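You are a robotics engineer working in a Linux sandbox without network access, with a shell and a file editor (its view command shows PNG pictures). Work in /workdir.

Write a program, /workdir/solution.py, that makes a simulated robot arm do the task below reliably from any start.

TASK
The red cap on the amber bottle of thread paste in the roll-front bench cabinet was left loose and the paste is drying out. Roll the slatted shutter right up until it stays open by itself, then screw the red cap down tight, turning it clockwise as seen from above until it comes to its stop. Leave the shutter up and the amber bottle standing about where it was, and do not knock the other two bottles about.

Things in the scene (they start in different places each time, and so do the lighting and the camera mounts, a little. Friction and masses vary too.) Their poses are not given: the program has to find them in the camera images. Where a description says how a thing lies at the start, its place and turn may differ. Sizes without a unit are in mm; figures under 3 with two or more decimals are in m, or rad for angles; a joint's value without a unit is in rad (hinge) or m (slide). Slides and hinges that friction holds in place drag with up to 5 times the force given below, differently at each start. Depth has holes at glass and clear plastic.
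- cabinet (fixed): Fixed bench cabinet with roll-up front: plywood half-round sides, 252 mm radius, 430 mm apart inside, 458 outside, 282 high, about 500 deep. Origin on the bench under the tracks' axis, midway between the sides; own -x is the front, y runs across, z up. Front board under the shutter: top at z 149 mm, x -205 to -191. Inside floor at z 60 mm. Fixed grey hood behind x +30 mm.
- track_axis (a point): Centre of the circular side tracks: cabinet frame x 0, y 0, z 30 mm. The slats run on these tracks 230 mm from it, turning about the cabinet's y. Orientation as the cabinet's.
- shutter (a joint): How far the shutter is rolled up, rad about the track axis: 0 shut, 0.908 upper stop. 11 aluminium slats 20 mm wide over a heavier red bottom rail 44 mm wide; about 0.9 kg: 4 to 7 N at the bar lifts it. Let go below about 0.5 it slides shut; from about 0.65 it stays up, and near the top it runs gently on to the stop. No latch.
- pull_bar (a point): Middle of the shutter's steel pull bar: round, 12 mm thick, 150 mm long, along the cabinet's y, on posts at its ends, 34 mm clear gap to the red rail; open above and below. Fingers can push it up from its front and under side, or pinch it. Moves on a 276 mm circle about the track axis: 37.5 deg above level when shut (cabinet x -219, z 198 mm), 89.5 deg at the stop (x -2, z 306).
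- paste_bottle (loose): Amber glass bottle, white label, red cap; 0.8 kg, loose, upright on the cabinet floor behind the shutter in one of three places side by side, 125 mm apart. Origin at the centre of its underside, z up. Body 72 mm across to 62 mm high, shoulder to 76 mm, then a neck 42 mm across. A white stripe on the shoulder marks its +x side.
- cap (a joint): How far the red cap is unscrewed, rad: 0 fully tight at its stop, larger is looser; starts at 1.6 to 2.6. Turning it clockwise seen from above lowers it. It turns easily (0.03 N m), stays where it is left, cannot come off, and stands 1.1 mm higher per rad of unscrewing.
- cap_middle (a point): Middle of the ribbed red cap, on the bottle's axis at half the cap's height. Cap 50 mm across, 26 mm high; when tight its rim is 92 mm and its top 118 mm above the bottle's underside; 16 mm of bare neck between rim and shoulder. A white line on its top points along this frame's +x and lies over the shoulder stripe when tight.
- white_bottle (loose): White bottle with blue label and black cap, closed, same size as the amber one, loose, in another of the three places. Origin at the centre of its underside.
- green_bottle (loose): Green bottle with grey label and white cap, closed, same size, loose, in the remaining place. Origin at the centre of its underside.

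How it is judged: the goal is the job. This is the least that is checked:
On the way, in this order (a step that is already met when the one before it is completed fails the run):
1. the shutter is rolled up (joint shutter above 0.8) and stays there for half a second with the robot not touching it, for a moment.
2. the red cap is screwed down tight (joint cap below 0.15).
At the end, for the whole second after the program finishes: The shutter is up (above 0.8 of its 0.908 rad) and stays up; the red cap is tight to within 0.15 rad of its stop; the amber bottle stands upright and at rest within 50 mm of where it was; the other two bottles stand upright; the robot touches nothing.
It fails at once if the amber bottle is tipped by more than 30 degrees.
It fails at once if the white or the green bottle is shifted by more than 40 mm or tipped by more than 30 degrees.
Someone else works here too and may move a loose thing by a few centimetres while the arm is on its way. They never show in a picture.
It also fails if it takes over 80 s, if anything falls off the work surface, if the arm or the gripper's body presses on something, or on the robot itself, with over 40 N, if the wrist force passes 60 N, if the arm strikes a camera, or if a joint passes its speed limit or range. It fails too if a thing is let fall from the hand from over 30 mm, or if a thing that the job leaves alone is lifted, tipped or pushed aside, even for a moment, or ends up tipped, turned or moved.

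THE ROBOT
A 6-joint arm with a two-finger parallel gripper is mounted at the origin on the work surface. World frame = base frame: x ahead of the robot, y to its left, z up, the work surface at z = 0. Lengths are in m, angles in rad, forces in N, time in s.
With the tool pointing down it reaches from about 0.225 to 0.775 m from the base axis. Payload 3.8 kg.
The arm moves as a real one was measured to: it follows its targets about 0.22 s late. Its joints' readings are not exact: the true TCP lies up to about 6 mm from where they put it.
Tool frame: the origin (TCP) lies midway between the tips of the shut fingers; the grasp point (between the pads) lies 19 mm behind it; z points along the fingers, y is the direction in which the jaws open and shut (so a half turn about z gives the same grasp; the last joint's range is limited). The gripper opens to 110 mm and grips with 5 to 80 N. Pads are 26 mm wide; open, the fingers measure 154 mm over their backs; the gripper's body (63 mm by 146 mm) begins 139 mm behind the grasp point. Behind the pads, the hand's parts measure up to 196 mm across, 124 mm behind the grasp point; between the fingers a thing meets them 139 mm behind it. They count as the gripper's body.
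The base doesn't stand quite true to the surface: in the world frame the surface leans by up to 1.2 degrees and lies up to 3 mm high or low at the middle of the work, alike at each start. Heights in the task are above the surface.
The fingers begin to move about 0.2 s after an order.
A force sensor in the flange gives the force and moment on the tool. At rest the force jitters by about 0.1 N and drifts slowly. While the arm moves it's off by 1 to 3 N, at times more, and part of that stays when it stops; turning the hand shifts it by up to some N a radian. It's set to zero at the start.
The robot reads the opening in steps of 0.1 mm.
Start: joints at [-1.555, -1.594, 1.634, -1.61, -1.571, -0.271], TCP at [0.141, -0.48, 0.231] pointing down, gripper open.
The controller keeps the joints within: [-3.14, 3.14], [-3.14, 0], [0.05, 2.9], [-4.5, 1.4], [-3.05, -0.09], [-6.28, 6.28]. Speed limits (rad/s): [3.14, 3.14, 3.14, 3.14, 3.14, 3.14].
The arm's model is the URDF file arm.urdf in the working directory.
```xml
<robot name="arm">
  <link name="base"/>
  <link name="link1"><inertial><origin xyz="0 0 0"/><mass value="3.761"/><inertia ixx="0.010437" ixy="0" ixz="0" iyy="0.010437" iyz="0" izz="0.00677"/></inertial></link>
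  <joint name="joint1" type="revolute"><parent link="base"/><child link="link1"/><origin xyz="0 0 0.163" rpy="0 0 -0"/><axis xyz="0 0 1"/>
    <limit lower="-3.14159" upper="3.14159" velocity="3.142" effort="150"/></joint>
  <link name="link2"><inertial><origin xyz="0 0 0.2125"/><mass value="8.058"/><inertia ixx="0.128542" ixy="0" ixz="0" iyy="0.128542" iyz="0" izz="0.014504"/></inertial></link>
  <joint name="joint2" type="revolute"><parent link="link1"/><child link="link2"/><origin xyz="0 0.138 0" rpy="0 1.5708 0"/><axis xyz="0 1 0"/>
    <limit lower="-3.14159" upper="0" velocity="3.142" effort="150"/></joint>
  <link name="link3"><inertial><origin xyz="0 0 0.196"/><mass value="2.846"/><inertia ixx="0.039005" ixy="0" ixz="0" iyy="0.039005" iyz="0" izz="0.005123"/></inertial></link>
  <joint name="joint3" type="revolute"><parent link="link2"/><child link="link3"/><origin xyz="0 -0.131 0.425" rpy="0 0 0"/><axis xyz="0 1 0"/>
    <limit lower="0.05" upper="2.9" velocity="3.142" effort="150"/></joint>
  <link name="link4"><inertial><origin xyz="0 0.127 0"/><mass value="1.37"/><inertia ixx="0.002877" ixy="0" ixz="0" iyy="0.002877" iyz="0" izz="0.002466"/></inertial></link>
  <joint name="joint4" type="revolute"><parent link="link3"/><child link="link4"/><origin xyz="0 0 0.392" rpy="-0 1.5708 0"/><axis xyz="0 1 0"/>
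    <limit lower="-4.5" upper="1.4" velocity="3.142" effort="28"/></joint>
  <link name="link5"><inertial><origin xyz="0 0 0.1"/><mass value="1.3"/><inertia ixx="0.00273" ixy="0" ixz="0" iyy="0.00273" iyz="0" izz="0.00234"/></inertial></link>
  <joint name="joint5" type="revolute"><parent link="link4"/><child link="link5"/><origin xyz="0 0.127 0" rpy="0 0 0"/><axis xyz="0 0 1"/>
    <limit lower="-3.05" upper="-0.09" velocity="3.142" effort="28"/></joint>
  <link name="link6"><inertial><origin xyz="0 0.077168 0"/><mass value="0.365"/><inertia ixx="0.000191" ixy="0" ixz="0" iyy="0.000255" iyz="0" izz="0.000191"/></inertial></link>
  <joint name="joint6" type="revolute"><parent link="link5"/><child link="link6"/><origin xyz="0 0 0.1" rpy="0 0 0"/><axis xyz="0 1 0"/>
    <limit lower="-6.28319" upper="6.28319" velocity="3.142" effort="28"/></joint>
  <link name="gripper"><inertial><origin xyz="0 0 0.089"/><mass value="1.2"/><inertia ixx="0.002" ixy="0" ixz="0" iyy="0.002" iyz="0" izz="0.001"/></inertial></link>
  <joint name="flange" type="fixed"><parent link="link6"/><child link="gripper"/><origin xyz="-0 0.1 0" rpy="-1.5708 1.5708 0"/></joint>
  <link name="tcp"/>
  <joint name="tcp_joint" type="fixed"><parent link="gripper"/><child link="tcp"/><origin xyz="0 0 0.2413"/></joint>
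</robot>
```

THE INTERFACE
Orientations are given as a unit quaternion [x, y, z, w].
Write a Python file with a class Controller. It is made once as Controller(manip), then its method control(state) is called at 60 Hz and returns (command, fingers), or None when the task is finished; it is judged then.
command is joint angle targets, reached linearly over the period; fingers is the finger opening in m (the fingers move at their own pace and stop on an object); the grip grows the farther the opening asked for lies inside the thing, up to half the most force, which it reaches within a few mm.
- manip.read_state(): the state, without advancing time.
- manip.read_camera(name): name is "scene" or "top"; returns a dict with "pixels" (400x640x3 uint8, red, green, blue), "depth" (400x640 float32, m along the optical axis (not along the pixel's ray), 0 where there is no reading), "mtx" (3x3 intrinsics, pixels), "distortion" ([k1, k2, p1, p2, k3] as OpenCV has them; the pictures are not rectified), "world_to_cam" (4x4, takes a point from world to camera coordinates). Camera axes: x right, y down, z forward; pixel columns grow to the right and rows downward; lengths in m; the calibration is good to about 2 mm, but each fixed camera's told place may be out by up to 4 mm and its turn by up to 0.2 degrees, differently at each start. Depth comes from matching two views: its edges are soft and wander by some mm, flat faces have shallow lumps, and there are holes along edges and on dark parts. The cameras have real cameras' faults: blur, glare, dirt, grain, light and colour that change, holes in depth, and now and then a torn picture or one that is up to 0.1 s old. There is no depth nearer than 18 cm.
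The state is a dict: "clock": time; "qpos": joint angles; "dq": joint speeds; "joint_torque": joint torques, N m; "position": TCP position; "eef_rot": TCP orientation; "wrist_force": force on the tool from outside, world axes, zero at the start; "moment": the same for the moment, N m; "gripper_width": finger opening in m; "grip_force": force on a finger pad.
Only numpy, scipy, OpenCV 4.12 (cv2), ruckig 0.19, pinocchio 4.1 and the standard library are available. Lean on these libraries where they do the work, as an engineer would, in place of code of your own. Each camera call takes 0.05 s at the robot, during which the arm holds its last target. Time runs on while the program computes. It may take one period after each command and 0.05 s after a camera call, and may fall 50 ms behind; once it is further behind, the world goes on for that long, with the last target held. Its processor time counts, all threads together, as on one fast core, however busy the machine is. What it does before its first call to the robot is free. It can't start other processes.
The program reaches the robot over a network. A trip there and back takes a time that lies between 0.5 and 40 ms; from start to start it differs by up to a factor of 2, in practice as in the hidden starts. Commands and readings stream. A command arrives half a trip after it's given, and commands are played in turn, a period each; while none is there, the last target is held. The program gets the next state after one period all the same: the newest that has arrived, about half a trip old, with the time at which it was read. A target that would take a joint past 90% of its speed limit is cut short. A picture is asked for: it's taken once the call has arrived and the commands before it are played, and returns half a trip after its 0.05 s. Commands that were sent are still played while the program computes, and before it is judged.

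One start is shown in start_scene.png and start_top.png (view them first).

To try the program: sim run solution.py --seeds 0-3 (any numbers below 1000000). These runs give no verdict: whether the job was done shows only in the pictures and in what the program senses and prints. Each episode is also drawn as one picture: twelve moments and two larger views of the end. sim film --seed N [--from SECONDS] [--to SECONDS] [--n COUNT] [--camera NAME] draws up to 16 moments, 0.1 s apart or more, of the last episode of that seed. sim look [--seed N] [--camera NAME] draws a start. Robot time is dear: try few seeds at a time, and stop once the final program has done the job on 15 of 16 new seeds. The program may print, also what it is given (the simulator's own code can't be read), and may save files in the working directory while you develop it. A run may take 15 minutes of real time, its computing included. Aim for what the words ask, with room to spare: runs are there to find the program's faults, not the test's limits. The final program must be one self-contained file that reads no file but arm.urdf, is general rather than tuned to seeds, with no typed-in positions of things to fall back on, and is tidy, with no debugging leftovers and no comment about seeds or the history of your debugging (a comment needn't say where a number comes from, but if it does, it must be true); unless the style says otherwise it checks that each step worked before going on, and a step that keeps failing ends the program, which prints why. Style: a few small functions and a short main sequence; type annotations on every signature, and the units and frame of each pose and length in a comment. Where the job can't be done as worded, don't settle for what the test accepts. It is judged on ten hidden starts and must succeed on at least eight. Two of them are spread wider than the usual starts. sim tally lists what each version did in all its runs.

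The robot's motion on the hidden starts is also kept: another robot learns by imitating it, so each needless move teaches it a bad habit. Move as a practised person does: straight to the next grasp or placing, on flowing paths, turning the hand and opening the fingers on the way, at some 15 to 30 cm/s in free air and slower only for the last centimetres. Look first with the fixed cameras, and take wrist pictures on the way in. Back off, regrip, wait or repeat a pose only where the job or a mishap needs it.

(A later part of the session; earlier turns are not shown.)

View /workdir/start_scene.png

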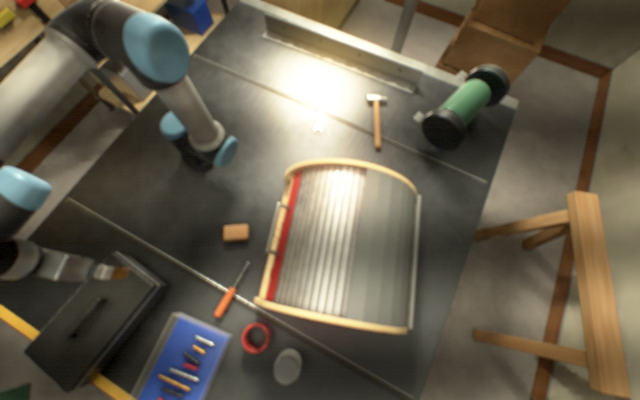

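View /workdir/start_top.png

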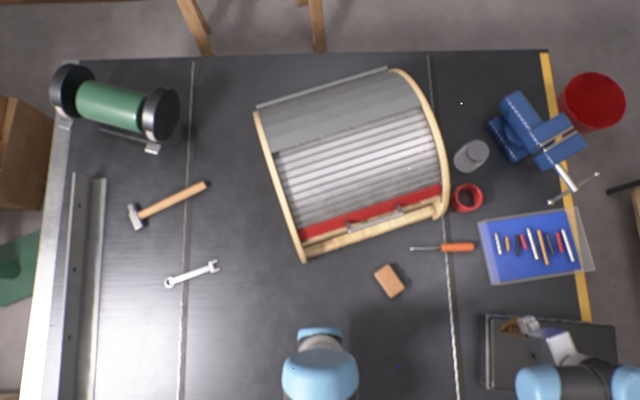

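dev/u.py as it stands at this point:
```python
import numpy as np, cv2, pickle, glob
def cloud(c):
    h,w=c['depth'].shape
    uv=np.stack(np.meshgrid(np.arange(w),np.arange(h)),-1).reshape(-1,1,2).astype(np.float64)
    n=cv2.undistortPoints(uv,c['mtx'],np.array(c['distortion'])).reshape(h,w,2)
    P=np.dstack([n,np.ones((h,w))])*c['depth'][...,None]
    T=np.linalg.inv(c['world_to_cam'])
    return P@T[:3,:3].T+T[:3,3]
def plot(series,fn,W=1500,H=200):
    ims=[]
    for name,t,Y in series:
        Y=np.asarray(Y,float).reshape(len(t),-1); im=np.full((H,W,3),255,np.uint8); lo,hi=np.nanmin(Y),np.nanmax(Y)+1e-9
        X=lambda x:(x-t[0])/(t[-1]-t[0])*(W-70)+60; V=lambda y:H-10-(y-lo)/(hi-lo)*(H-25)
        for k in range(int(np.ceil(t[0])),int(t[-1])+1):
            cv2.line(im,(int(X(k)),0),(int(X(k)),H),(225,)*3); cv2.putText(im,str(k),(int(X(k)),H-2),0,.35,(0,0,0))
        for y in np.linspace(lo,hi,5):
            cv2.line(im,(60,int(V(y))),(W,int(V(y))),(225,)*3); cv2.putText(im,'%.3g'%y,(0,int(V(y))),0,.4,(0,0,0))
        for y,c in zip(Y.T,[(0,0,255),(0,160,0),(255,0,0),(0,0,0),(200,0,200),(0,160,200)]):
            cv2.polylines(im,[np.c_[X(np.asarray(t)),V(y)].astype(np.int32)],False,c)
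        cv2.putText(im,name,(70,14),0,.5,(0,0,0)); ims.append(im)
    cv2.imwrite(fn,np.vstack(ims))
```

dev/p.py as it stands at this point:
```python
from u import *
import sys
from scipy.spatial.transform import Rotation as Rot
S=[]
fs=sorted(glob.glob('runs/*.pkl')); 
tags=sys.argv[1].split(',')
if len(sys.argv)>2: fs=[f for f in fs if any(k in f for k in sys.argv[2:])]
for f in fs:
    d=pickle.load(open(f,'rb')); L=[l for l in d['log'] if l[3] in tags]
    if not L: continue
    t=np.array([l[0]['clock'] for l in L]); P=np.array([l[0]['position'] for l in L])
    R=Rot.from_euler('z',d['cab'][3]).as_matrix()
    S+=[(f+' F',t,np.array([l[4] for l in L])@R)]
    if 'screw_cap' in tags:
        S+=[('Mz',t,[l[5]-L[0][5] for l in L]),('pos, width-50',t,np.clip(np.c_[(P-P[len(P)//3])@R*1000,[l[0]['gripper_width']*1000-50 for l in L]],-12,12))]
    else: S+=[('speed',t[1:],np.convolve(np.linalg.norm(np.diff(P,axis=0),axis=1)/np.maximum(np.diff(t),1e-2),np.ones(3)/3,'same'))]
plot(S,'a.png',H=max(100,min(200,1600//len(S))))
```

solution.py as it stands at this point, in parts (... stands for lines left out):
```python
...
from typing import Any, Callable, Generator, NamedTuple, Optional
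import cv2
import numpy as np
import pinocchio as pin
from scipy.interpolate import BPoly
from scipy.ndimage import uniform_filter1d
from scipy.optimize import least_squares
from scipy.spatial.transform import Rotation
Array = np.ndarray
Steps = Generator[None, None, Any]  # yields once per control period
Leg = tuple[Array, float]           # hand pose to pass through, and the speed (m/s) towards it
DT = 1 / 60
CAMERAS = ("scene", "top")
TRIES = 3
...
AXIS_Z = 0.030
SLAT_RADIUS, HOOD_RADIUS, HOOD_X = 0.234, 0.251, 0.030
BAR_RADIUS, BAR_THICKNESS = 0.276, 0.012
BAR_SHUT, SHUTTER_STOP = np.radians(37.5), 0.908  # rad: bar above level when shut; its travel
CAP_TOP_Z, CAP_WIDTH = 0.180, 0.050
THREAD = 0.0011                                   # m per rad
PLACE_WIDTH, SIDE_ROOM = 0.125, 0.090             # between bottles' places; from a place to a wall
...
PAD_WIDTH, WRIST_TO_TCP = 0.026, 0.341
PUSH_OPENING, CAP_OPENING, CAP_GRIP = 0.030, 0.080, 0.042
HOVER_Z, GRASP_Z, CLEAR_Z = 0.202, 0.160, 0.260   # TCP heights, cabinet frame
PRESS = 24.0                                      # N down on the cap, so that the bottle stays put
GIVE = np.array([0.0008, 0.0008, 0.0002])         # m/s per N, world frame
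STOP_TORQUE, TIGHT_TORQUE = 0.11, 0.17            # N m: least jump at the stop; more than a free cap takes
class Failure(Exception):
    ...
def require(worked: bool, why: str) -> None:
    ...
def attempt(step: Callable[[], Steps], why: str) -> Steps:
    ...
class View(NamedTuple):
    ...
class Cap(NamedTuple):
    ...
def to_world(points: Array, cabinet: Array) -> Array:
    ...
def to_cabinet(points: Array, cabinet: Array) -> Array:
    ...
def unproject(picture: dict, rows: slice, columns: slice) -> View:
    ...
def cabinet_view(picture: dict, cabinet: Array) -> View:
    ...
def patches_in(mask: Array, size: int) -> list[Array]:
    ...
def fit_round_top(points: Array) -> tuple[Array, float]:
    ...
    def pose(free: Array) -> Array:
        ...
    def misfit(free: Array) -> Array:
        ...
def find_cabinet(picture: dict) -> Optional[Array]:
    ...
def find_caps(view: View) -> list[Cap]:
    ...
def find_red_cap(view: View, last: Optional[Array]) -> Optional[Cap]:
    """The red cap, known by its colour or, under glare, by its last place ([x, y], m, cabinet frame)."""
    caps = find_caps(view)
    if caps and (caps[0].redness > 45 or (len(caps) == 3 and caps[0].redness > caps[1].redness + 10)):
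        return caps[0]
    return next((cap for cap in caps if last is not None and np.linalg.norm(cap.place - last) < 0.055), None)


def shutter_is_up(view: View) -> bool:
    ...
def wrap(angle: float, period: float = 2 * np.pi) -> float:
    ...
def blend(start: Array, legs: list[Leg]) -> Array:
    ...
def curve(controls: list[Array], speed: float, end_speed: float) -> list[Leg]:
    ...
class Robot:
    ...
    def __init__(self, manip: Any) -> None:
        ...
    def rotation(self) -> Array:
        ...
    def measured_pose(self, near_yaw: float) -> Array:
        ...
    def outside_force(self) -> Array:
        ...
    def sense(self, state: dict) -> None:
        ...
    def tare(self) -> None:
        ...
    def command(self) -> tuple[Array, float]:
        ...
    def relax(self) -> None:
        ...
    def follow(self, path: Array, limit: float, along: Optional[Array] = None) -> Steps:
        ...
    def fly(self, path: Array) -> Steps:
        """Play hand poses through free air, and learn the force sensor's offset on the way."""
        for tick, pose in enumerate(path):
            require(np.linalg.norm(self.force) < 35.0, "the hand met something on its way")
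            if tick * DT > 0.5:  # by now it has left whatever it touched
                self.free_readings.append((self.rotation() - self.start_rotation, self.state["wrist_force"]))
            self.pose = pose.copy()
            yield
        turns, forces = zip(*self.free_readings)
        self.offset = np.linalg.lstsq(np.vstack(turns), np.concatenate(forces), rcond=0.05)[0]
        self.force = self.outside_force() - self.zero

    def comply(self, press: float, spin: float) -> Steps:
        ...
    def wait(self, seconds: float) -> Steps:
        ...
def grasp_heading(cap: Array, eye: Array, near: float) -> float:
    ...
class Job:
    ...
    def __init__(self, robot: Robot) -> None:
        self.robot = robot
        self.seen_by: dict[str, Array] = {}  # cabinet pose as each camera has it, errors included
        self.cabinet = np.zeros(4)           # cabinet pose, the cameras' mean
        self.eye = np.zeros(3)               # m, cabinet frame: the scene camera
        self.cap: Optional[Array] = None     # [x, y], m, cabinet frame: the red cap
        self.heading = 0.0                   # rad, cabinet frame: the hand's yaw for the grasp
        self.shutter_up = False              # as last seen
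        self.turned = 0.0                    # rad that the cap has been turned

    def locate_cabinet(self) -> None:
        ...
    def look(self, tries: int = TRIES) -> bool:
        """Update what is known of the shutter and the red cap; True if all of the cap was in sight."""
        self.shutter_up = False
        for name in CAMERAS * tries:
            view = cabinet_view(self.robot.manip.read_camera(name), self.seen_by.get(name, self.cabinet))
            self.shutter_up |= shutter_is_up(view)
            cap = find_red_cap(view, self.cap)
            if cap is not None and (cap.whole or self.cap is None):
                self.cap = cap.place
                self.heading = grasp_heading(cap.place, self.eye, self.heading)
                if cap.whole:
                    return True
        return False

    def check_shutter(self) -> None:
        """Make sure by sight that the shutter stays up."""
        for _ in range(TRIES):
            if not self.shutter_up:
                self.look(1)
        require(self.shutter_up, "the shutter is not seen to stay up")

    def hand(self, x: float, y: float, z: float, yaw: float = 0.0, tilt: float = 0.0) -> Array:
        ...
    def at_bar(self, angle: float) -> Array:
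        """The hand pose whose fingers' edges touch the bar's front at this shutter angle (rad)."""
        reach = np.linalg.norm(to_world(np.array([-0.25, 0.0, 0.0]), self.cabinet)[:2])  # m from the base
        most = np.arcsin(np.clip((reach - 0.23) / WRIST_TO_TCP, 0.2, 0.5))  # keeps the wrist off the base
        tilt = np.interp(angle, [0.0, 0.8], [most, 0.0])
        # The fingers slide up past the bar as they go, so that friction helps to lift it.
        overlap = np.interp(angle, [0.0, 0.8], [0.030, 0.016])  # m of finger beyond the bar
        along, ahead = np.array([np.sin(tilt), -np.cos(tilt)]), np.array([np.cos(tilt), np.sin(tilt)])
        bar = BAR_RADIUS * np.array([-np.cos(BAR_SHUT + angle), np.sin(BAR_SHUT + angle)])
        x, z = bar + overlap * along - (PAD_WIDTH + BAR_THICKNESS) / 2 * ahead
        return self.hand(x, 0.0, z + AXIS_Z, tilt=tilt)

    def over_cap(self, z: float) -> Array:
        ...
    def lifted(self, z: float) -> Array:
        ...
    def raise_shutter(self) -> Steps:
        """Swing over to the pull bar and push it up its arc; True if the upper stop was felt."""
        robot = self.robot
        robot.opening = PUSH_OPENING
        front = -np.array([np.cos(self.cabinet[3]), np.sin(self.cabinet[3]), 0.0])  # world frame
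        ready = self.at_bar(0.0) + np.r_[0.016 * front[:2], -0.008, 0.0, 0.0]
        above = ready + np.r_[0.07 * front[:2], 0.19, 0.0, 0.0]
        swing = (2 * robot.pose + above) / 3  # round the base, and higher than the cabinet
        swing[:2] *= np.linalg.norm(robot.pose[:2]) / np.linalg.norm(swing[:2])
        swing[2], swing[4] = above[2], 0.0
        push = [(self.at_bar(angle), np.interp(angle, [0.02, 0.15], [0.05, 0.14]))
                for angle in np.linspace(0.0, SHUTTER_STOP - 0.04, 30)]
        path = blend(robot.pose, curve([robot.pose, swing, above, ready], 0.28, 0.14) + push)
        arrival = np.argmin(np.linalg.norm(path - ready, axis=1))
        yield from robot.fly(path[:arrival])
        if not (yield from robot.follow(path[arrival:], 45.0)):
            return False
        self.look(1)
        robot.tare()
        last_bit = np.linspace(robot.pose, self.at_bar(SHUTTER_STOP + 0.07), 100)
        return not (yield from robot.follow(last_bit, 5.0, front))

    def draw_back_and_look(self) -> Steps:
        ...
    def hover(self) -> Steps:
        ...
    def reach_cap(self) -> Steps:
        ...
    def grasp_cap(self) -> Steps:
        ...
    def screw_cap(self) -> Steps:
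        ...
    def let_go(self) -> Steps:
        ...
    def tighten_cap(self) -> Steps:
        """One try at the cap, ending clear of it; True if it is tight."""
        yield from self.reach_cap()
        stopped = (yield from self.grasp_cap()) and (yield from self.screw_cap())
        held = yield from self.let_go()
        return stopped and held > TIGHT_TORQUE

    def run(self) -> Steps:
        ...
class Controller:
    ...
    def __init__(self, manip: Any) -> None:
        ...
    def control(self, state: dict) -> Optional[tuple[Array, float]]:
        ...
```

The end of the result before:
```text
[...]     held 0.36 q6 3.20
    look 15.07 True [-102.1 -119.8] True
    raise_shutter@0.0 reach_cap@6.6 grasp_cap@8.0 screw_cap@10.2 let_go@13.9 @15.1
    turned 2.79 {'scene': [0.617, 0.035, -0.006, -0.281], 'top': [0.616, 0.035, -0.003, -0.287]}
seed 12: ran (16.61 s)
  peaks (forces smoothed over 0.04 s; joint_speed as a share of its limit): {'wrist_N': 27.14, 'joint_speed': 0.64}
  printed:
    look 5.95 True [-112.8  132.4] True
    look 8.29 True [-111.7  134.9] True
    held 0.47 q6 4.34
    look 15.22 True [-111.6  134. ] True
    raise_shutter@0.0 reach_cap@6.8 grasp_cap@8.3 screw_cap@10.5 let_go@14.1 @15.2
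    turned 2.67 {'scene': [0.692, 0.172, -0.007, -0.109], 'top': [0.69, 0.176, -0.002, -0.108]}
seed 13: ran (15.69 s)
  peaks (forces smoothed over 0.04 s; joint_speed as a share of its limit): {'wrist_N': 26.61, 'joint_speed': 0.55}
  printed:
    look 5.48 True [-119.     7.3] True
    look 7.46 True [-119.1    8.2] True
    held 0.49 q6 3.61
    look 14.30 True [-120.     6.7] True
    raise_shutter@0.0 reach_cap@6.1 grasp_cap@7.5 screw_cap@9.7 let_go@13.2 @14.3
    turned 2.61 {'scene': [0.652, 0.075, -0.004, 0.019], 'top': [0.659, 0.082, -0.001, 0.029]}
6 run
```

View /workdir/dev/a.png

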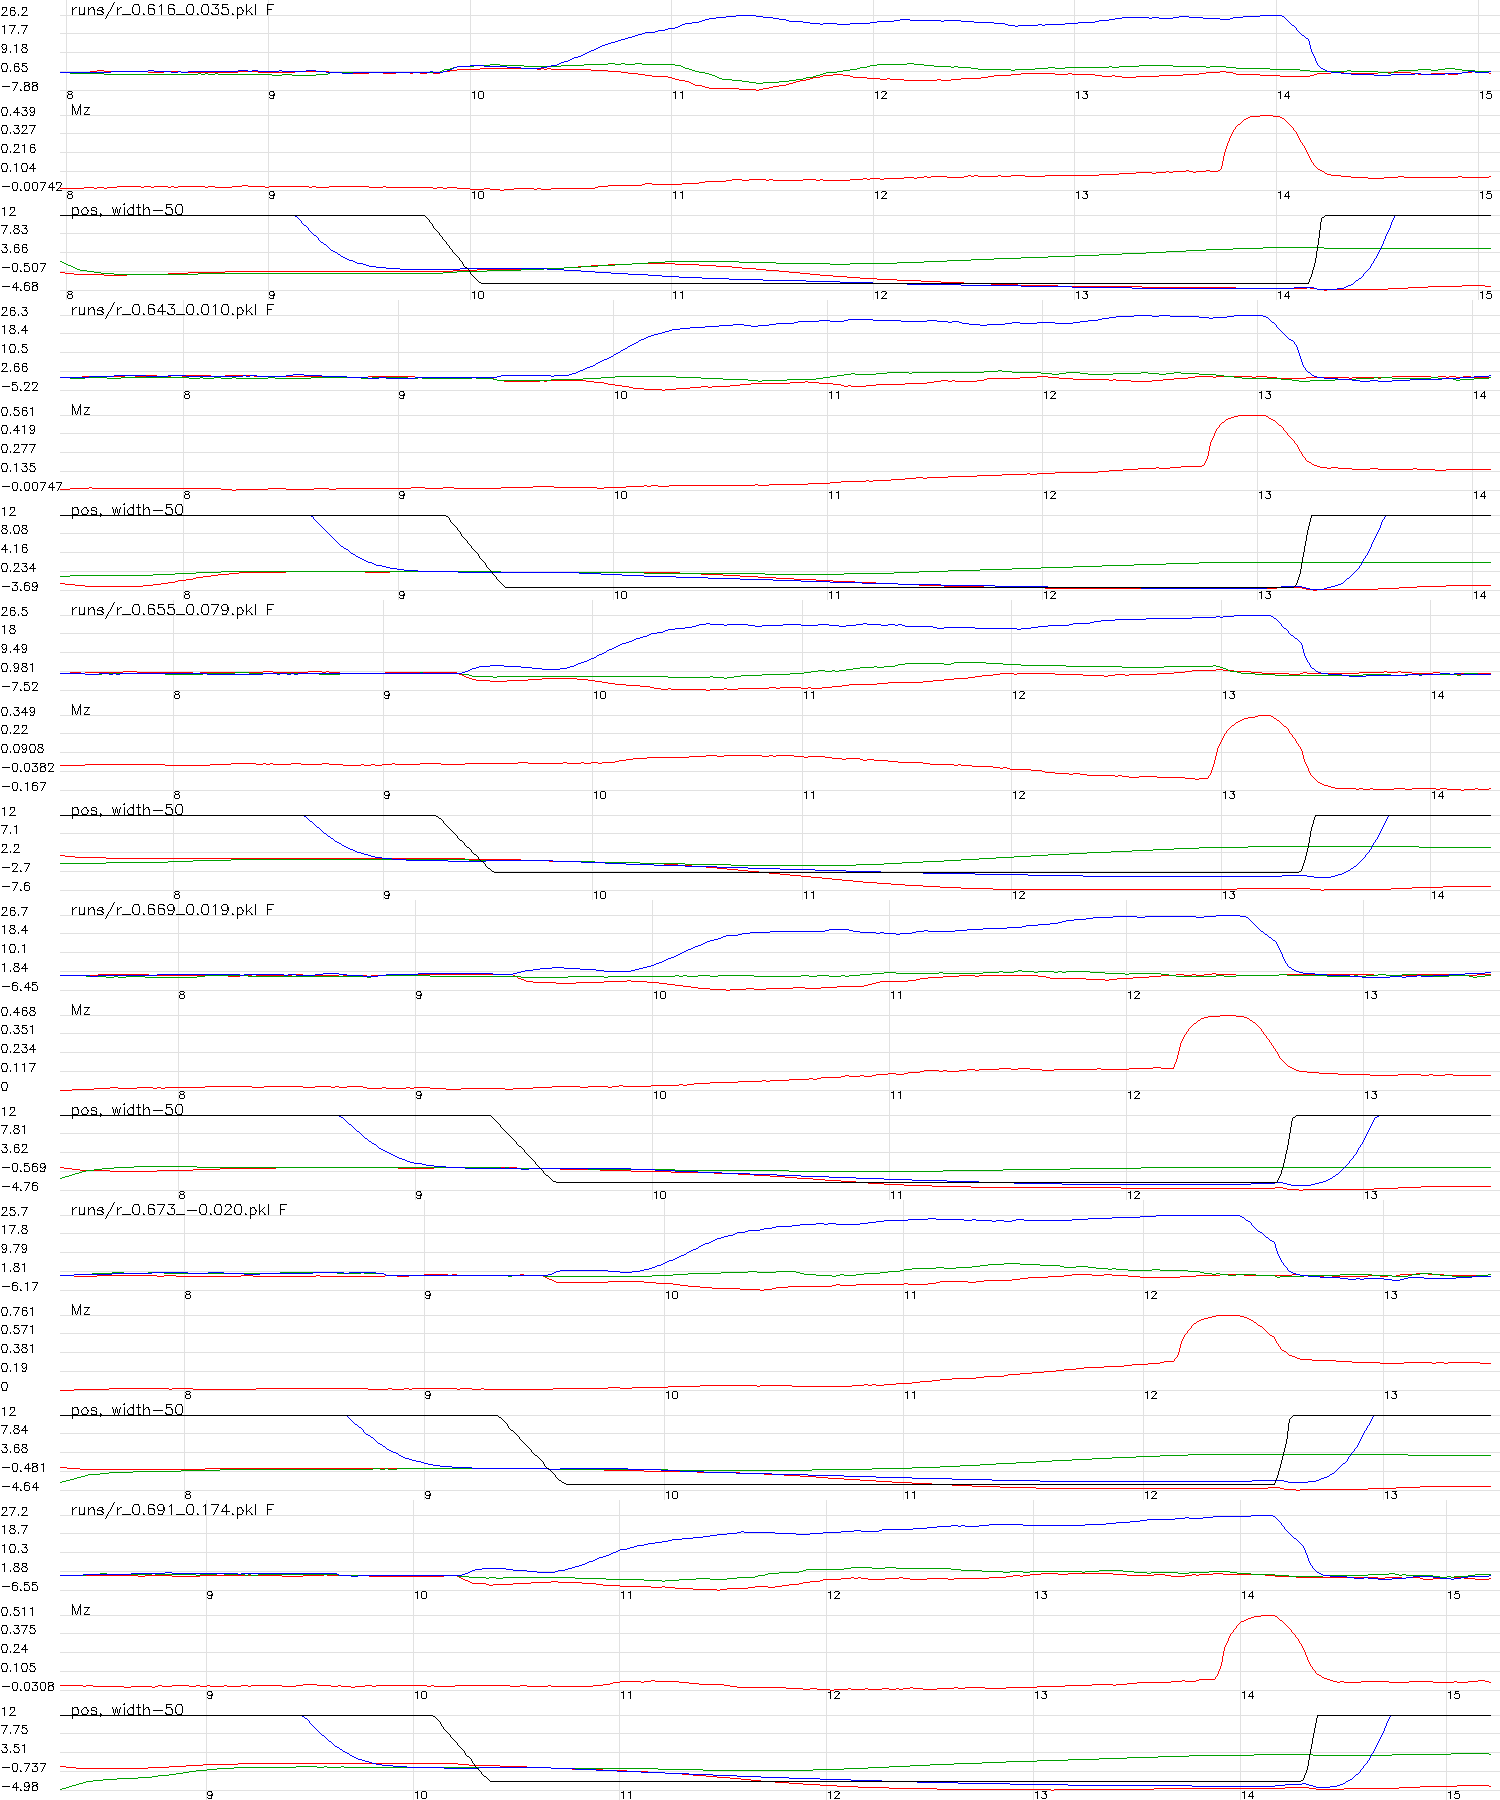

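```bash
cd /workdir; python3 - <<'E'
s=open('solution.py').read()
def rep(a,b):
    global s
    assert s.count(a)==1,a
    s=s.replace(a,b)
rep('''            require(np.linalg.norm(self.force) < 35.0, "the hand met something on its way")
            if tick * DT > 0.5:  # by now it has left whatever it touched
''','''            if tick * DT > 0.5:  # by now it has left whatever it touched
                require(np.linalg.norm(self.force) < 25.0, "the hand met something on its way")
''')
rep('''    if caps and (caps[0].redness > 45 or (len(caps) == 3 and caps[0].redness > caps[1].redness + 10)):
        return caps[0]
''','''    enough = max(caps[1].redness, 0.0) + 12 if len(caps) == 3 else 45  # less will do with all three to compare
    if caps and caps[0].redness > enough:
        return caps[0]
''')
open('solution.py','w').write(s)
E
cat > dev/fault.py <<'E'

_l2=Job.look
def look(s,*a,**k):
    r=_l2(s,*a,**k); s.n=getattr(s,'n',0)+1; mode=s.mode
    if r and mode==0 and s.n==1: s.cap=s.cap+[-.022,-.022]; print('INJECT stale place')
    if r and mode==1 and s.n==2: s.cap=s.cap+.026*np.array([-np.sin(s.heading),np.cos(s.heading)]); print('INJECT finger on cap')
    return r
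Job.look=look
_lc=Job.locate_cabinet
def lc(s):
    _lc(s); s.mode=int(np.argmin([np.linalg.norm(s.cabinet[:2]-p) for p in([.667,-.031],[.68,.057],[.653,-.115])]))
Job.locate_cabinet=lc
_sc=Job.screw_cap
def screw_cap(s):
    r=yield from _sc(s); print('screw',r,s.turned)
    if s.mode==2 and not hasattr(s,'once'): s.once=1; print('INJECT missed stop'); return False
    return r
Job.screw_cap=screw_cap
_run=Job.run
def run(self):
    yield from _run(self); r=self.robot
    yield from r.fly(blend(r.pose,[(self.lifted(.34),.25),(np.r_[.25,-.42,.36,r.pose[3],0],.3)])); yield from r.wait(.4)
    for _ in range(4): r.manip.read_camera('top')
Job.run=run
E
mv dev/runs/* dev/old; cat solution.py dev/tail.py dev/fault.py > dev/faulty.py; sim run dev/faulty.py --seeds 2-4; cd dev; python3 - <<'E'
from u import *
import sys; sys.path.insert(0,'..'); from solution import *
o=[]
for f in sorted(glob.glob('runs/*.pkl')):
    d=pickle.load(open(f,'rb')); c=d['pics'][-1][2]; I=np.mean([p[2]['pixels'] for p in d['pics'][-4:]],0).astype(np.uint8)
    cap=find_red_cap(cabinet_view(c,d['seen']['top']),None); print(cap)
    T=c['world_to_cam']; x=T[:3,:3]@to_world(np.r_[cap.place,.16],d['seen']['top'])+T[:3,3]; u,v=(c['mtx']@x/x[2])[:2].astype(int)
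    o.append(cv2.resize(I[v-25:v+25,u-25:u+25,::-1],(500,500),interpolation=cv2.INTER_CUBIC))
cv2.imwrite('b.png',np.hstack(o))
E
```

View /workdir/dev/b.png

```bash
cd /workdir; cat > dev/wide.py <<'E'
import sys,pickle,glob; sys.path.insert(0,'.'); from solution import *
st0=pickle.load(open(sorted(glob.glob('dev/start_*.pkl'))[0],'rb'))['st']
class M:
    def read_state(s): return st0
def seg(a,b,c,d):
    t=np.linspace(0,1,12)[:,None]; return np.linalg.norm((a+t*(b-a))[:,None]-(c+t*(d-c))[None],axis=2).min()
rng=np.random.default_rng(0); out=[]
for k in range(120):
    r=rng.uniform(.56,.76); az=rng.uniform(-.35,.45); yaw=az+rng.uniform(-.75,.55)
    rb=Robot(M()); j=Job(rb); j.cabinet=np.array([r*np.cos(az),r*np.sin(az),0,yaw]); j.eye=to_cabinet(np.array([.68,-.28,1.03]),j.cabinet)
    j.look=lambda *a:True; Q=[];P=[]
    def play(g):
        for _ in g: Q.append(rb.command()[0]);P.append(rb.pose.copy())
    play(j.raise_shutter()); n=len(Q); rb.pose=j.at_bar(.908)
    j.cap=np.array([-.115,rng.choice([-.125,0,.125])]); j.heading=grasp_heading(j.cap,j.eye,0); rb.command(); play(j.hover())
    Q=np.array(Q);P=np.array(P); v=abs(np.diff(Q,axis=0))*60; v[n-1]=0
    L=to_cabinet(P[:n,:3],j.cabinet); m=(abs(L[:,1])>.03)&(abs(L[:,1])<.29); cl=(np.hypot(L[m,0],L[m,2]-.03)-.252).min()
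    dmin=9
    for q in Q[::10]:
        pin.framesForwardKinematics(rb.model,rb.data,q); o=[x.translation.copy() for x in rb.data.oMi]; tcp=rb.data.oMf[rb.tcp].translation
        el=o[2]+rb.data.oMi[2].rotation@[0,0,.425]; dmin=min(dmin,seg(o[2],el,o[5],o[6]),seg(o[2],el,o[6],tcp))
    out.append([r,az,yaw,v.max(),cl,dmin,Q[:,2].max(),Q[:,2].min(),Q[:,4].max(),Q[-1,5]])
out=np.array(out); np.set_printoptions(precision=3,suppress=True,linewidth=150)
print('r az yaw vmax clear self q3max q3min q5max q6'); print(out.min(0));print(out.max(0)); print(out[np.argsort(out[:,4])[:4]]); print(out[np.argsort(out[:,5])[:3]])
E
python3 dev/wide.py
```

```text
seed 2: ran (25.19 s)
  peaks (forces smoothed over 0.04 s; joint_speed as a share of its limit): {'wrist_N': 26.23, 'joint_speed': 0.58}
  printed:
    look 5.39 True [-117.2  127.2] True
    look 7.80 True [-114.4  130.2] True
    screw True 2.467341215625043
    INJECT missed stop
    held 0.42 q6 3.66
    look 16.26 True [-113.1  126.9] True
    screw True 2.5819052668417095
    held 0.34 q6 1.31
    look 20.32 True [-114.2  127.4] True
    run@0.0 fly@20.3 wait@23.2 @23.6
    turned 2.58 {'scene': [0.65, -0.114, -0.006, -0.578], 'top': [0.656, -0.117, 0.004, -0.581]}
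seed 3: ran (19.02 s)
  peaks (forces smoothed over 0.04 s; joint_speed as a share of its limit): {'wrist_N': 30.61, 'joint_speed': 0.38}
  printed:
    look 5.33 True [-112.  -123.9] True
    INJECT stale place
    look 7.67 True [-112.3 -127.6] True
    screw True 2.432341215625043
    held 0.29 q6 2.63
    look 14.84 True [-112.3 -125.1] True
    run@0.0 fly@14.8 wait@17.0 @17.4
    turned 2.43 {'scene': [0.667, -0.03, -0.004, -0.166], 'top': [0.667, -0.032, 0.0, -0.168]}
seed 4: ran (23.79 s)
  peaks (forces smoothed over 0.04 s; joint_speed as a share of its limit): {'wrist_N': 28.0, 'joint_speed': 0.5}
  printed:
    look 5.88 True [-114.2   -2.7] True
    look 8.08 True [-110.7    0.4] True
    INJECT finger on cap
    held -0.01 q6 1.26
    look 11.27 True [-107.3    0.2] True
    screw True 2.7240078822917106
    held 0.51 q6 3.93
    look 18.82 True [-109.    -0.2] True
    run@0.0 fly@18.8 wait@21.7 @22.1
    turned 2.72 {'scene': [0.676, 0.056, -0.002, -0.49], 'top': [0.684, 0.059, -0.009, -0.485]}
seed 2 drawn, picture: /workdir/pics/film_27_2.png
seed 3 drawn, picture: /workdir/pics/film_27_3.png
seed 4 drawn, picture: /workdir/pics/film_27_4.png
3 run
Cap(place=array([-0.11682406,  0.12788888]), redness=115.83009708737865, whole=np.True_)
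Cap(place=array([-0.11621977, -0.12277333]), redness=110.76233183856502, whole=np.True_)
Cap(place=array([-0.11447891, -0.0026665 ]), redness=97.48557692307692, whole=np.True_)
```

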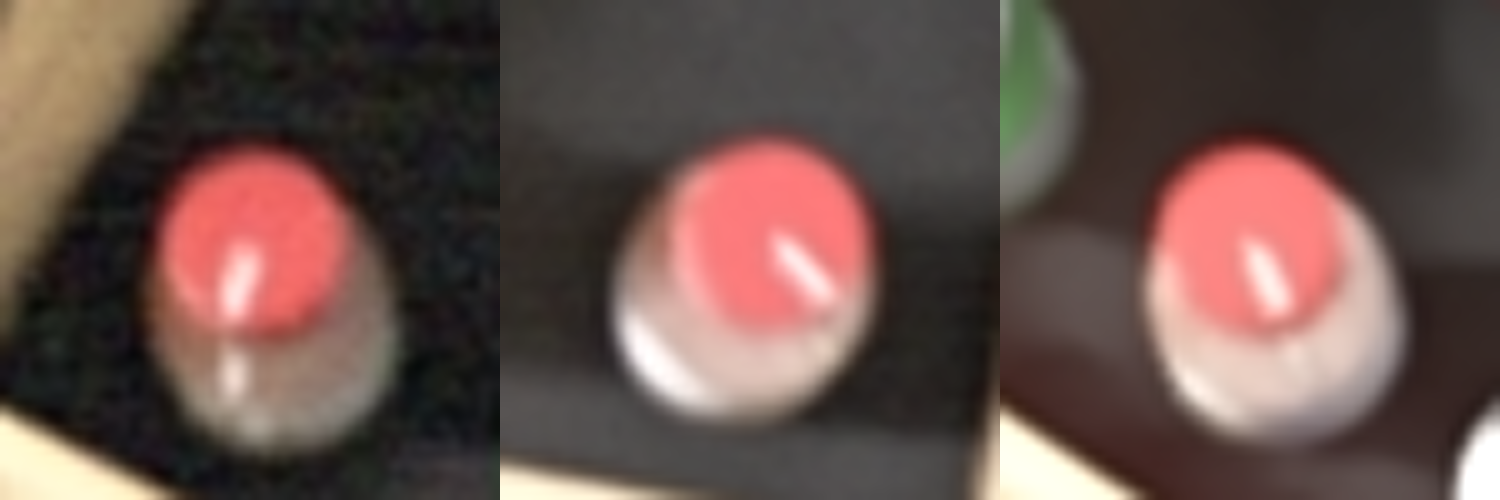

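```text
r az yaw vmax clear self q3max q3min q5max q6
[ 0.561 -0.338 -0.95   0.708  0.032  0.214  1.98   0.44  -1.565 -2.526]
[ 0.759  0.448  0.973  2.123  0.217  0.36   2.447  1.327 -1.048  1.778]
[[ 0.585 -0.291 -0.95   1.163  0.032  0.308  2.242  1.254 -1.562  1.046]
 [ 0.595 -0.04  -0.708  1.416  0.052  0.313  2.22   1.223 -1.557  1.381]
 [ 0.62  -0.012 -0.725  1.23   0.053  0.331  2.139  1.143 -1.561  1.051]
 [ 0.641 -0.191 -0.823  1.044  0.056  0.321  2.181  1.069 -1.562  0.074]]
[[ 0.578  0.436  0.428  1.806  0.094  0.214  2.354  1.278 -1.375  1.213]
 [ 0.562  0.22   0.402  1.778  0.104  0.232  2.318  1.323 -1.339  0.858]
 [ 0.587  0.227  0.16   1.805  0.087  0.244  2.371  1.25  -1.394  1.014]]
```

```bash
cd /workdir; python3 - <<'E'
s=open('solution.py').read()
def rep(a,b):
    global s
    assert s.count(a)==1,a
    s=s.replace(a,b)
i=s.index("        reach = np.linalg.norm(to_world"); j=s.index("        # The fingers slide up past")
s=s[:i]+'''        # The hand starts tilted and ends upright, as far as its wrist stays 0.23 to 0.70 m from the base.
        near, far = (np.linalg.norm(self.hand(x, 0.0, 0.0)[:2]) for x in (-0.25, 0.0))
        sines = np.clip(np.array([near - 0.23, far - 0.70]) / WRIST_TO_TCP, [0.2, 0.0], [0.5, 0.3])
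        tilt = np.interp(angle, [0.0, 0.8], np.arcsin(sines))
'''+s[j:]
rep('''        return stopped and held > TIGHT_TORQUE
''','''        tight = stopped and held > TIGHT_TORQUE
        print(f"Cap {'tight' if tight else 'not tight'}: turned {self.turned:.2f} rad, held {held:.2f} N m.")
        return tight
''')
rep('''        self.shutter_up = False
        self.check_shutter()
''','''        self.look(1)
        self.check_shutter()
''')
open('solution.py','w').write(s)
E
python3 dev/wide.py | head -3; sed -n '22,62p;290,520p' solution.py; sim run solution.py --seeds 100-107
```

```text
r az yaw vmax clear self q3max q3min q5max q6
[ 0.561 -0.338 -0.95   0.708  0.032  0.214  1.98   0.819 -1.565 -2.526]
[ 0.759  0.448  0.973  2.123  0.217  0.36   2.447  1.327 -1.048  1.778]
Leg = tuple[Array, float]           # hand pose to pass through, and the speed (m/s) towards it

DT = 1 / 60
CAMERAS = ("scene", "top")
TRIES = 3

# The cabinet and the cap: lengths in m, cabinet frame; radii about the track axis.
AXIS_Z = 0.030
SLAT_RADIUS, HOOD_RADIUS, HOOD_X = 0.234, 0.251, 0.030
BAR_RADIUS, BAR_THICKNESS = 0.276, 0.012
BAR_SHUT, SHUTTER_STOP = np.radians(37.5), 0.908  # rad: bar above level when shut; its travel
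CAP_TOP_Z, CAP_WIDTH = 0.180, 0.050
THREAD = 0.0011                                   # m per rad
PLACE_WIDTH, SIDE_ROOM = 0.125, 0.090             # between bottles' places; from a place to a wall

# The hand: lengths in m.
PAD_WIDTH, WRIST_TO_TCP = 0.026, 0.341
PUSH_OPENING, CAP_OPENING, CAP_GRIP = 0.030, 0.080, 0.042
HOVER_Z, GRASP_Z, CLEAR_Z = 0.202, 0.160, 0.260   # TCP heights, cabinet frame
PRESS = 24.0                                      # N down on the cap, so that the bottle stays put
GIVE = np.array([0.0008, 0.0008, 0.0002])         # m/s per N, world frame
STOP_TORQUE, TIGHT_TORQUE = 0.11, 0.17            # N m: least jump at the stop; more than a free cap takes


class Failure(Exception):
    """A step could not be done; the message says why."""


def require(worked: bool, why: str) -> None:
    """End the job, saying why, unless the step worked."""
    if not worked:
        raise Failure(why)


def attempt(step: Callable[[], Steps], why: str) -> Steps:
    """Do a step until it says it worked; end the job, saying why, if it keeps failing."""
    for _ in range(TRIES):
        if (yield from step()):
            return
    raise Failure(why)


    def fly(self, path: Array) -> Steps:
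        """Play hand poses through free air, and learn the force sensor's offset on the way."""
        for tick, pose in enumerate(path):
            if tick * DT > 0.5:  # by now it has left whatever it touched
                require(np.linalg.norm(self.force) < 25.0, "the hand met something on its way")
                self.free_readings.append((self.rotation() - self.start_rotation, self.state["wrist_force"]))
            self.pose = pose.copy()
            yield
        turns, forces = zip(*self.free_readings)
        self.offset = np.linalg.lstsq(np.vstack(turns), np.concatenate(forces), rcond=0.05)[0]
        self.force = self.outside_force() - self.zero

    def comply(self, press: float, spin: float) -> Steps:
        """One period of giving way sideways, pressing down (N) and screwing clockwise (rad/s)."""
        self.pose[:3] += GIVE * (self.force - [0.0, 0.0, press]) * DT
        self.pose[2:4] -= np.array([THREAD, 1.0]) * spin * DT
        yield

    def wait(self, seconds: float) -> Steps:
        """Hold the targets."""
        for _ in range(round(seconds / DT)):
            yield


# ---------------------------------------------------------------- the job

def grasp_heading(cap: Array, eye: Array, near: float) -> float:
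    """The hand's yaw (rad, cabinet frame), about `near`, for the cap at [x, y] (m, cabinet frame).

    It lets the camera at `eye` (m, cabinet frame) look between the fingers, as far as that leaves
    the open hand clear of the pull bar, the walls and the other bottles.
    """
    facing = near + wrap(np.arctan2(eye[1] - cap[1], eye[0] - cap[0]) - near, np.pi)
    away = np.linspace(-np.pi / 2, np.pi / 2, 37)
    sin, cos = np.abs(np.sin(facing + away)), np.abs(np.cos(facing + away))
    behind = -0.008 - cap[0] - ((CAP_OPENING / 2 + 0.043) * sin + PAD_WIDTH / 2 * cos)  # m, jaw slides to bar
    beside = SIDE_ROOM - abs(wrap(cap[1], PLACE_WIDTH)) - ((CAP_OPENING / 2 + 0.022) * cos + PAD_WIDTH / 2 * sin)
    room = np.minimum(np.minimum(behind, beside), 0.010)  # m; this much is enough
    return float(facing + away[np.argmax(room - 0.002 * np.abs(away))])


class Job:
    """The steps of the job, and what has been seen so far."""

    def __init__(self, robot: Robot) -> None:
        self.robot = robot
        self.seen_by: dict[str, Array] = {}  # cabinet pose as each camera has it, errors included
        self.cabinet = np.zeros(4)           # cabinet pose, the cameras' mean
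        self.eye = np.zeros(3)               # m, cabinet frame: the scene camera
        self.cap: Optional[Array] = None     # [x, y], m, cabinet frame: the red cap
        self.heading = 0.0                   # rad, cabinet frame: the hand's yaw for the grasp
        self.shutter_up = False              # as last seen
        self.turned = 0.0                    # rad that the cap has been turned

    def locate_cabinet(self) -> None:
        """Find the shut cabinet with both cameras."""
        pictures = {}
        for name in CAMERAS:
            for _ in range(TRIES):
                pictures[name] = self.robot.manip.read_camera(name)
                if (pose := find_cabinet(pictures[name])) is not None:
                    self.seen_by[name] = pose
                    break
        require(bool(self.seen_by), "neither camera shows the cabinet")
        self.cabinet = np.mean(list(self.seen_by.values()), axis=0)
        self.eye = to_cabinet(np.linalg.inv(pictures["scene"]["world_to_cam"])[:3, 3], self.cabinet)

    def look(self, tries: int = TRIES) -> bool:
        """Update what is known of the shutter and the red cap; True if all of the cap was in sight."""
        self.shutter_up = False
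        for name in CAMERAS * tries:
            view = cabinet_view(self.robot.manip.read_camera(name), self.seen_by.get(name, self.cabinet))
            self.shutter_up |= shutter_is_up(view)
            cap = find_red_cap(view, self.cap)
            if cap is not None and (cap.whole or self.cap is None):
                self.cap = cap.place
                self.heading = grasp_heading(cap.place, self.eye, self.heading)
                if cap.whole:
                    return True
        return False

    def check_shutter(self) -> None:
        """Make sure by sight that the shutter stays up."""
        for _ in range(TRIES):
            if not self.shutter_up:
                self.look(1)
        require(self.shutter_up, "the shutter is not seen to stay up")

    def hand(self, x: float, y: float, z: float, yaw: float = 0.0, tilt: float = 0.0) -> Array:
        """The hand pose for a TCP (m), yaw and tilt (rad) given in the cabinet frame."""
        return np.r_[to_world(np.array([x, y, z]), self.cabinet), self.cabinet[3] + yaw, tilt]

    def at_bar(self, angle: float) -> Array:
        """The hand pose whose fingers' edges touch the bar's front at this shutter angle (rad)."""
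        # The hand starts tilted and ends upright, as far as its wrist stays 0.23 to 0.70 m from the base.
        near, far = (np.linalg.norm(self.hand(x, 0.0, 0.0)[:2]) for x in (-0.25, 0.0))
        sines = np.clip(np.array([near - 0.23, far - 0.70]) / WRIST_TO_TCP, [0.2, 0.0], [0.5, 0.3])
        tilt = np.interp(angle, [0.0, 0.8], np.arcsin(sines))
        # The fingers slide up past the bar as they go, so that friction helps to lift it.
        overlap = np.interp(angle, [0.0, 0.8], [0.030, 0.016])  # m of finger beyond the bar
        along, ahead = np.array([np.sin(tilt), -np.cos(tilt)]), np.array([np.cos(tilt), np.sin(tilt)])
        bar = BAR_RADIUS * np.array([-np.cos(BAR_SHUT + angle), np.sin(BAR_SHUT + angle)])
        x, z = bar + overlap * along - (PAD_WIDTH + BAR_THICKNESS) / 2 * ahead
        return self.hand(x, 0.0, z + AXIS_Z, tilt=tilt)

    def over_cap(self, z: float) -> Array:
        """The hand pose on the cap's axis with the TCP at height z (m, cabinet frame)."""
        return self.hand(*self.cap, z, self.heading)

    def lifted(self, z: float) -> Array:
        """The present hand pose with the TCP at height z (m, cabinet frame)."""
        return np.r_[self.robot.pose[:2], self.cabinet[2] + z, self.robot.pose[3:]]

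    def raise_shutter(self) -> Steps:
        """Swing over to the pull bar and push it up its arc; True if the upper stop was felt."""
        robot = self.robot
        robot.opening = PUSH_OPENING
        front = -np.array([np.cos(self.cabinet[3]), np.sin(self.cabinet[3]), 0.0])  # world frame
        ready = self.at_bar(0.0) + np.r_[0.016 * front[:2], -0.008, 0.0, 0.0]
        above = ready + np.r_[0.07 * front[:2], 0.19, 0.0, 0.0]
        swing = (2 * robot.pose + above) / 3  # round the base, and higher than the cabinet
        swing[:2] *= np.linalg.norm(robot.pose[:2]) / np.linalg.norm(swing[:2])
        swing[2], swing[4] = above[2], 0.0
        push = [(self.at_bar(angle), np.interp(angle, [0.02, 0.15], [0.05, 0.14]))
                for angle in np.linspace(0.0, SHUTTER_STOP - 0.04, 30)]
        path = blend(robot.pose, curve([robot.pose, swing, above, ready], 0.28, 0.14) + push)
        arrival = np.argmin(np.linalg.norm(path - ready, axis=1))
        yield from robot.fly(path[:arrival])
        if not (yield from robot.follow(path[arrival:], 45.0)):
            return False
        self.look(1)
        robot.tare()
        last_bit = np.linspace(robot.pose, self.at_bar(SHUTTER_STOP + 0.07), 100)
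        return not (yield from robot.follow(last_bit, 5.0, front))

    def draw_back_and_look(self) -> Steps:
        """Take the hand to where it hides none of the bottles, and find the red cap."""
        robot = self.robot
        aside = self.hand(-0.17, 0.0, 0.29)
        yield from robot.fly(blend(robot.pose, curve([robot.pose, self.lifted(0.29), aside], 0.25, 0.25)))
        yield from robot.wait(0.1)
        require(self.look(), "the red cap is not in sight")

    def hover(self) -> Steps:
        """Curve over and down to a place just above the red cap."""
        robot = self.robot
        height = np.interp(robot.pose[2] - self.cabinet[2], [HOVER_Z, 0.29], [HOVER_Z, 0.27])  # m
        x, y, z = to_cabinet(robot.pose[:3], self.cabinet)
        off_bar = self.hand(min(x, -0.11), y + (self.cap[1] - y) / 3, z, robot.pose[3] - self.cabinet[3])
        legs = curve([robot.pose, off_bar, self.over_cap(height), self.over_cap(HOVER_Z)], 0.22, 0.12)
        yield from robot.fly(blend(robot.pose, legs))

    def reach_cap(self) -> Steps:
        """Go to just above the red cap, look again, and go after it if it has been moved."""
        self.robot.opening = CAP_OPENING
        if self.cap is None:
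            yield from self.draw_back_and_look()
        yield from self.hover()
        if not self.look():
            yield from self.draw_back_and_look()
        self.check_shutter()
        if np.linalg.norm(self.over_cap(HOVER_Z)[:3] - self.robot.pose[:3]) > 0.008:
            yield from self.hover()

    def grasp_cap(self) -> Steps:
        """Go down round the cap, gently past its top edge, and grip it; True if it is in the hand."""
        robot = self.robot
        robot.tare()
        legs = [(self.over_cap(CAP_TOP_Z + 0.008), 0.08), (self.over_cap(CAP_TOP_Z - 0.006), 0.03),
                (self.over_cap(GRASP_Z), 0.07)]
        if not (yield from robot.follow(blend(robot.pose, legs), 6.0)):
            return False
        robot.tare()
        for tick in range(52):
            robot.opening = np.interp(tick, [0, 6, 32], [CAP_OPENING, 0.066, CAP_GRIP])
            yield from robot.comply(0.0, 0.0)
        return abs(robot.state["gripper_width"] - CAP_WIDTH) < 0.006 and robot.state["grip_force"] > 15.0

    def screw_cap(self) -> Steps:
        """Press on the gripped cap and turn it clockwise; True once it has come to its stop.

        The torque reading drifts as the hand turns, so the stop is told by a sudden jump that lasts.
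        """
        robot = self.robot
        for _ in range(20):  # overdo the press for a moment, to build it up quickly
            yield from robot.comply(1.5 * PRESS, 0.0)
        lowest, turn, torques = robot.pose[2] - 0.016, 0.0, [robot.torque]
        while turn < 3.4 and robot.pose[2] > lowest:
            spin = min(np.interp(turn, [0.0, 0.15], [0.3, 1.2]), np.interp(self.turned, [1.2, 1.6], [1.2, 0.7]))
            yield from robot.comply(PRESS, spin)
            turn += spin * DT
            self.turned += spin * DT
            torques.append(robot.torque)
            # Early in a turn the cap's own drag sets in, and only more than that means it is tight.
            before, jump = (torques[-14], STOP_TORQUE) if turn > 0.6 else (torques[0], TIGHT_TORQUE)
            if self.turned > 1.4 and robot.torque - before > jump:
                for _ in range(10):
                    yield from robot.comply(PRESS, 0.0)
                if robot.torque - before > jump:
                    return True
        return False

    def let_go(self) -> Steps:
        """Open the fingers and lift them clear; gives the torque (N m) that they were holding."""
        robot = self.robot
        held = robot.torque
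        robot.relax()
        robot.opening = CAP_OPENING
        yield from robot.wait(0.15)
        yield from robot.follow(blend(robot.pose, [(self.lifted(CLEAR_Z), 0.18)]), np.inf)
        return held - robot.torque

    def tighten_cap(self) -> Steps:
        """One try at the cap, ending clear of it; True if it is tight."""
        yield from self.reach_cap()
        stopped = (yield from self.grasp_cap()) and (yield from self.screw_cap())
        held = yield from self.let_go()
        tight = stopped and held > TIGHT_TORQUE
        print(f"Cap {'tight' if tight else 'not tight'}: turned {self.turned:.2f} rad, held {held:.2f} N m.")
        return tight

    def run(self) -> Steps:
        """The whole job."""
        self.locate_cabinet()
        yield from attempt(self.raise_shutter, "the shutter could not be pushed to its stop")
        yield from attempt(self.tighten_cap, "the cap could not be gripped and turned to its stop")
        self.look(1)
        self.check_shutter()


seed 100: ran (16.86 s)
  peaks (forces smoothed over 0.04 s; joint_speed as a share of its limit): {'wrist_N': 25.89, 'joint_speed': 0.46}
  printed:
    Cap tight: turned 2.29 rad, held 0.55 N m.
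seed 101: ran (15.54 s)
  peaks (forces smoothed over 0.04 s; joint_speed as a share of its limit): {'wrist_N': 26.46, 'joint_speed': 0.38}
  printed:
    Cap tight: turned 2.14 rad, held 0.43 N m.
seed 102: ran (15.77 s)
  peaks (forces smoothed over 0.04 s; joint_speed as a share of its limit): {'wrist_N': 27.03, 'joint_speed': 0.38}
  printed:
    Cap tight: turned 2.42 rad, held 0.48 N m.
seed 103: ran (16.23 s)
  peaks (forces smoothed over 0.04 s; joint_speed as a share of its limit): {'wrist_N': 26.2, 'joint_speed': 0.55}
  printed:
    Cap tight: turned 2.71 rad, held 0.34 N m.
seed 104: ran (15.36 s)
  peaks (forces smoothed over 0.04 s; joint_speed as a share of its limit): {'wrist_N': 26.88, 'joint_speed': 0.63}
  printed:
    Cap tight: turned 2.06 rad, held 0.45 N m.
seed 105: ran (15.44 s)
  peaks (forces smoothed over 0.04 s; joint_speed as a share of its limit): {'wrist_N': 25.44, 'joint_speed': 0.48}
  printed:
    Cap tight: turned 2.28 rad, held 0.51 N m.
seed 106: ran (15.16 s)
  peaks (forces smoothed over 0.04 s; joint_speed as a share of its limit): {'wrist_N': 29.13, 'joint_speed': 0.62}
  printed:
    Cap tight: turned 2.19 rad, held 0.38 N m.
seed 107: ran (16.02 s)
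  peaks (forces smoothed over 0.04 s; joint_speed as a share of its limit): {'wrist_N': 31.06, 'joint_speed': 0.53}
  printed:
    Cap tight: turned 2.57 rad, held 0.34 N m.
seed 100 drawn, picture: /workdir/pics/film_35_100.png
seed 101 drawn, picture: /workdir/pics/film_35_101.png
seed 102 drawn, picture: /workdir/pics/film_35_102.png
seed 103 drawn, picture: /workdir/pics/film_35_103.png
seed 104 drawn, picture: /workdir/pics/film_35_104.png
seed 105 drawn, picture: /workdir/pics/film_35_105.png
seed 106 drawn, picture: /workdir/pics/film_35_106.png
seed 107 drawn, picture: /workdir/pics/film_35_107.png
8 run
```

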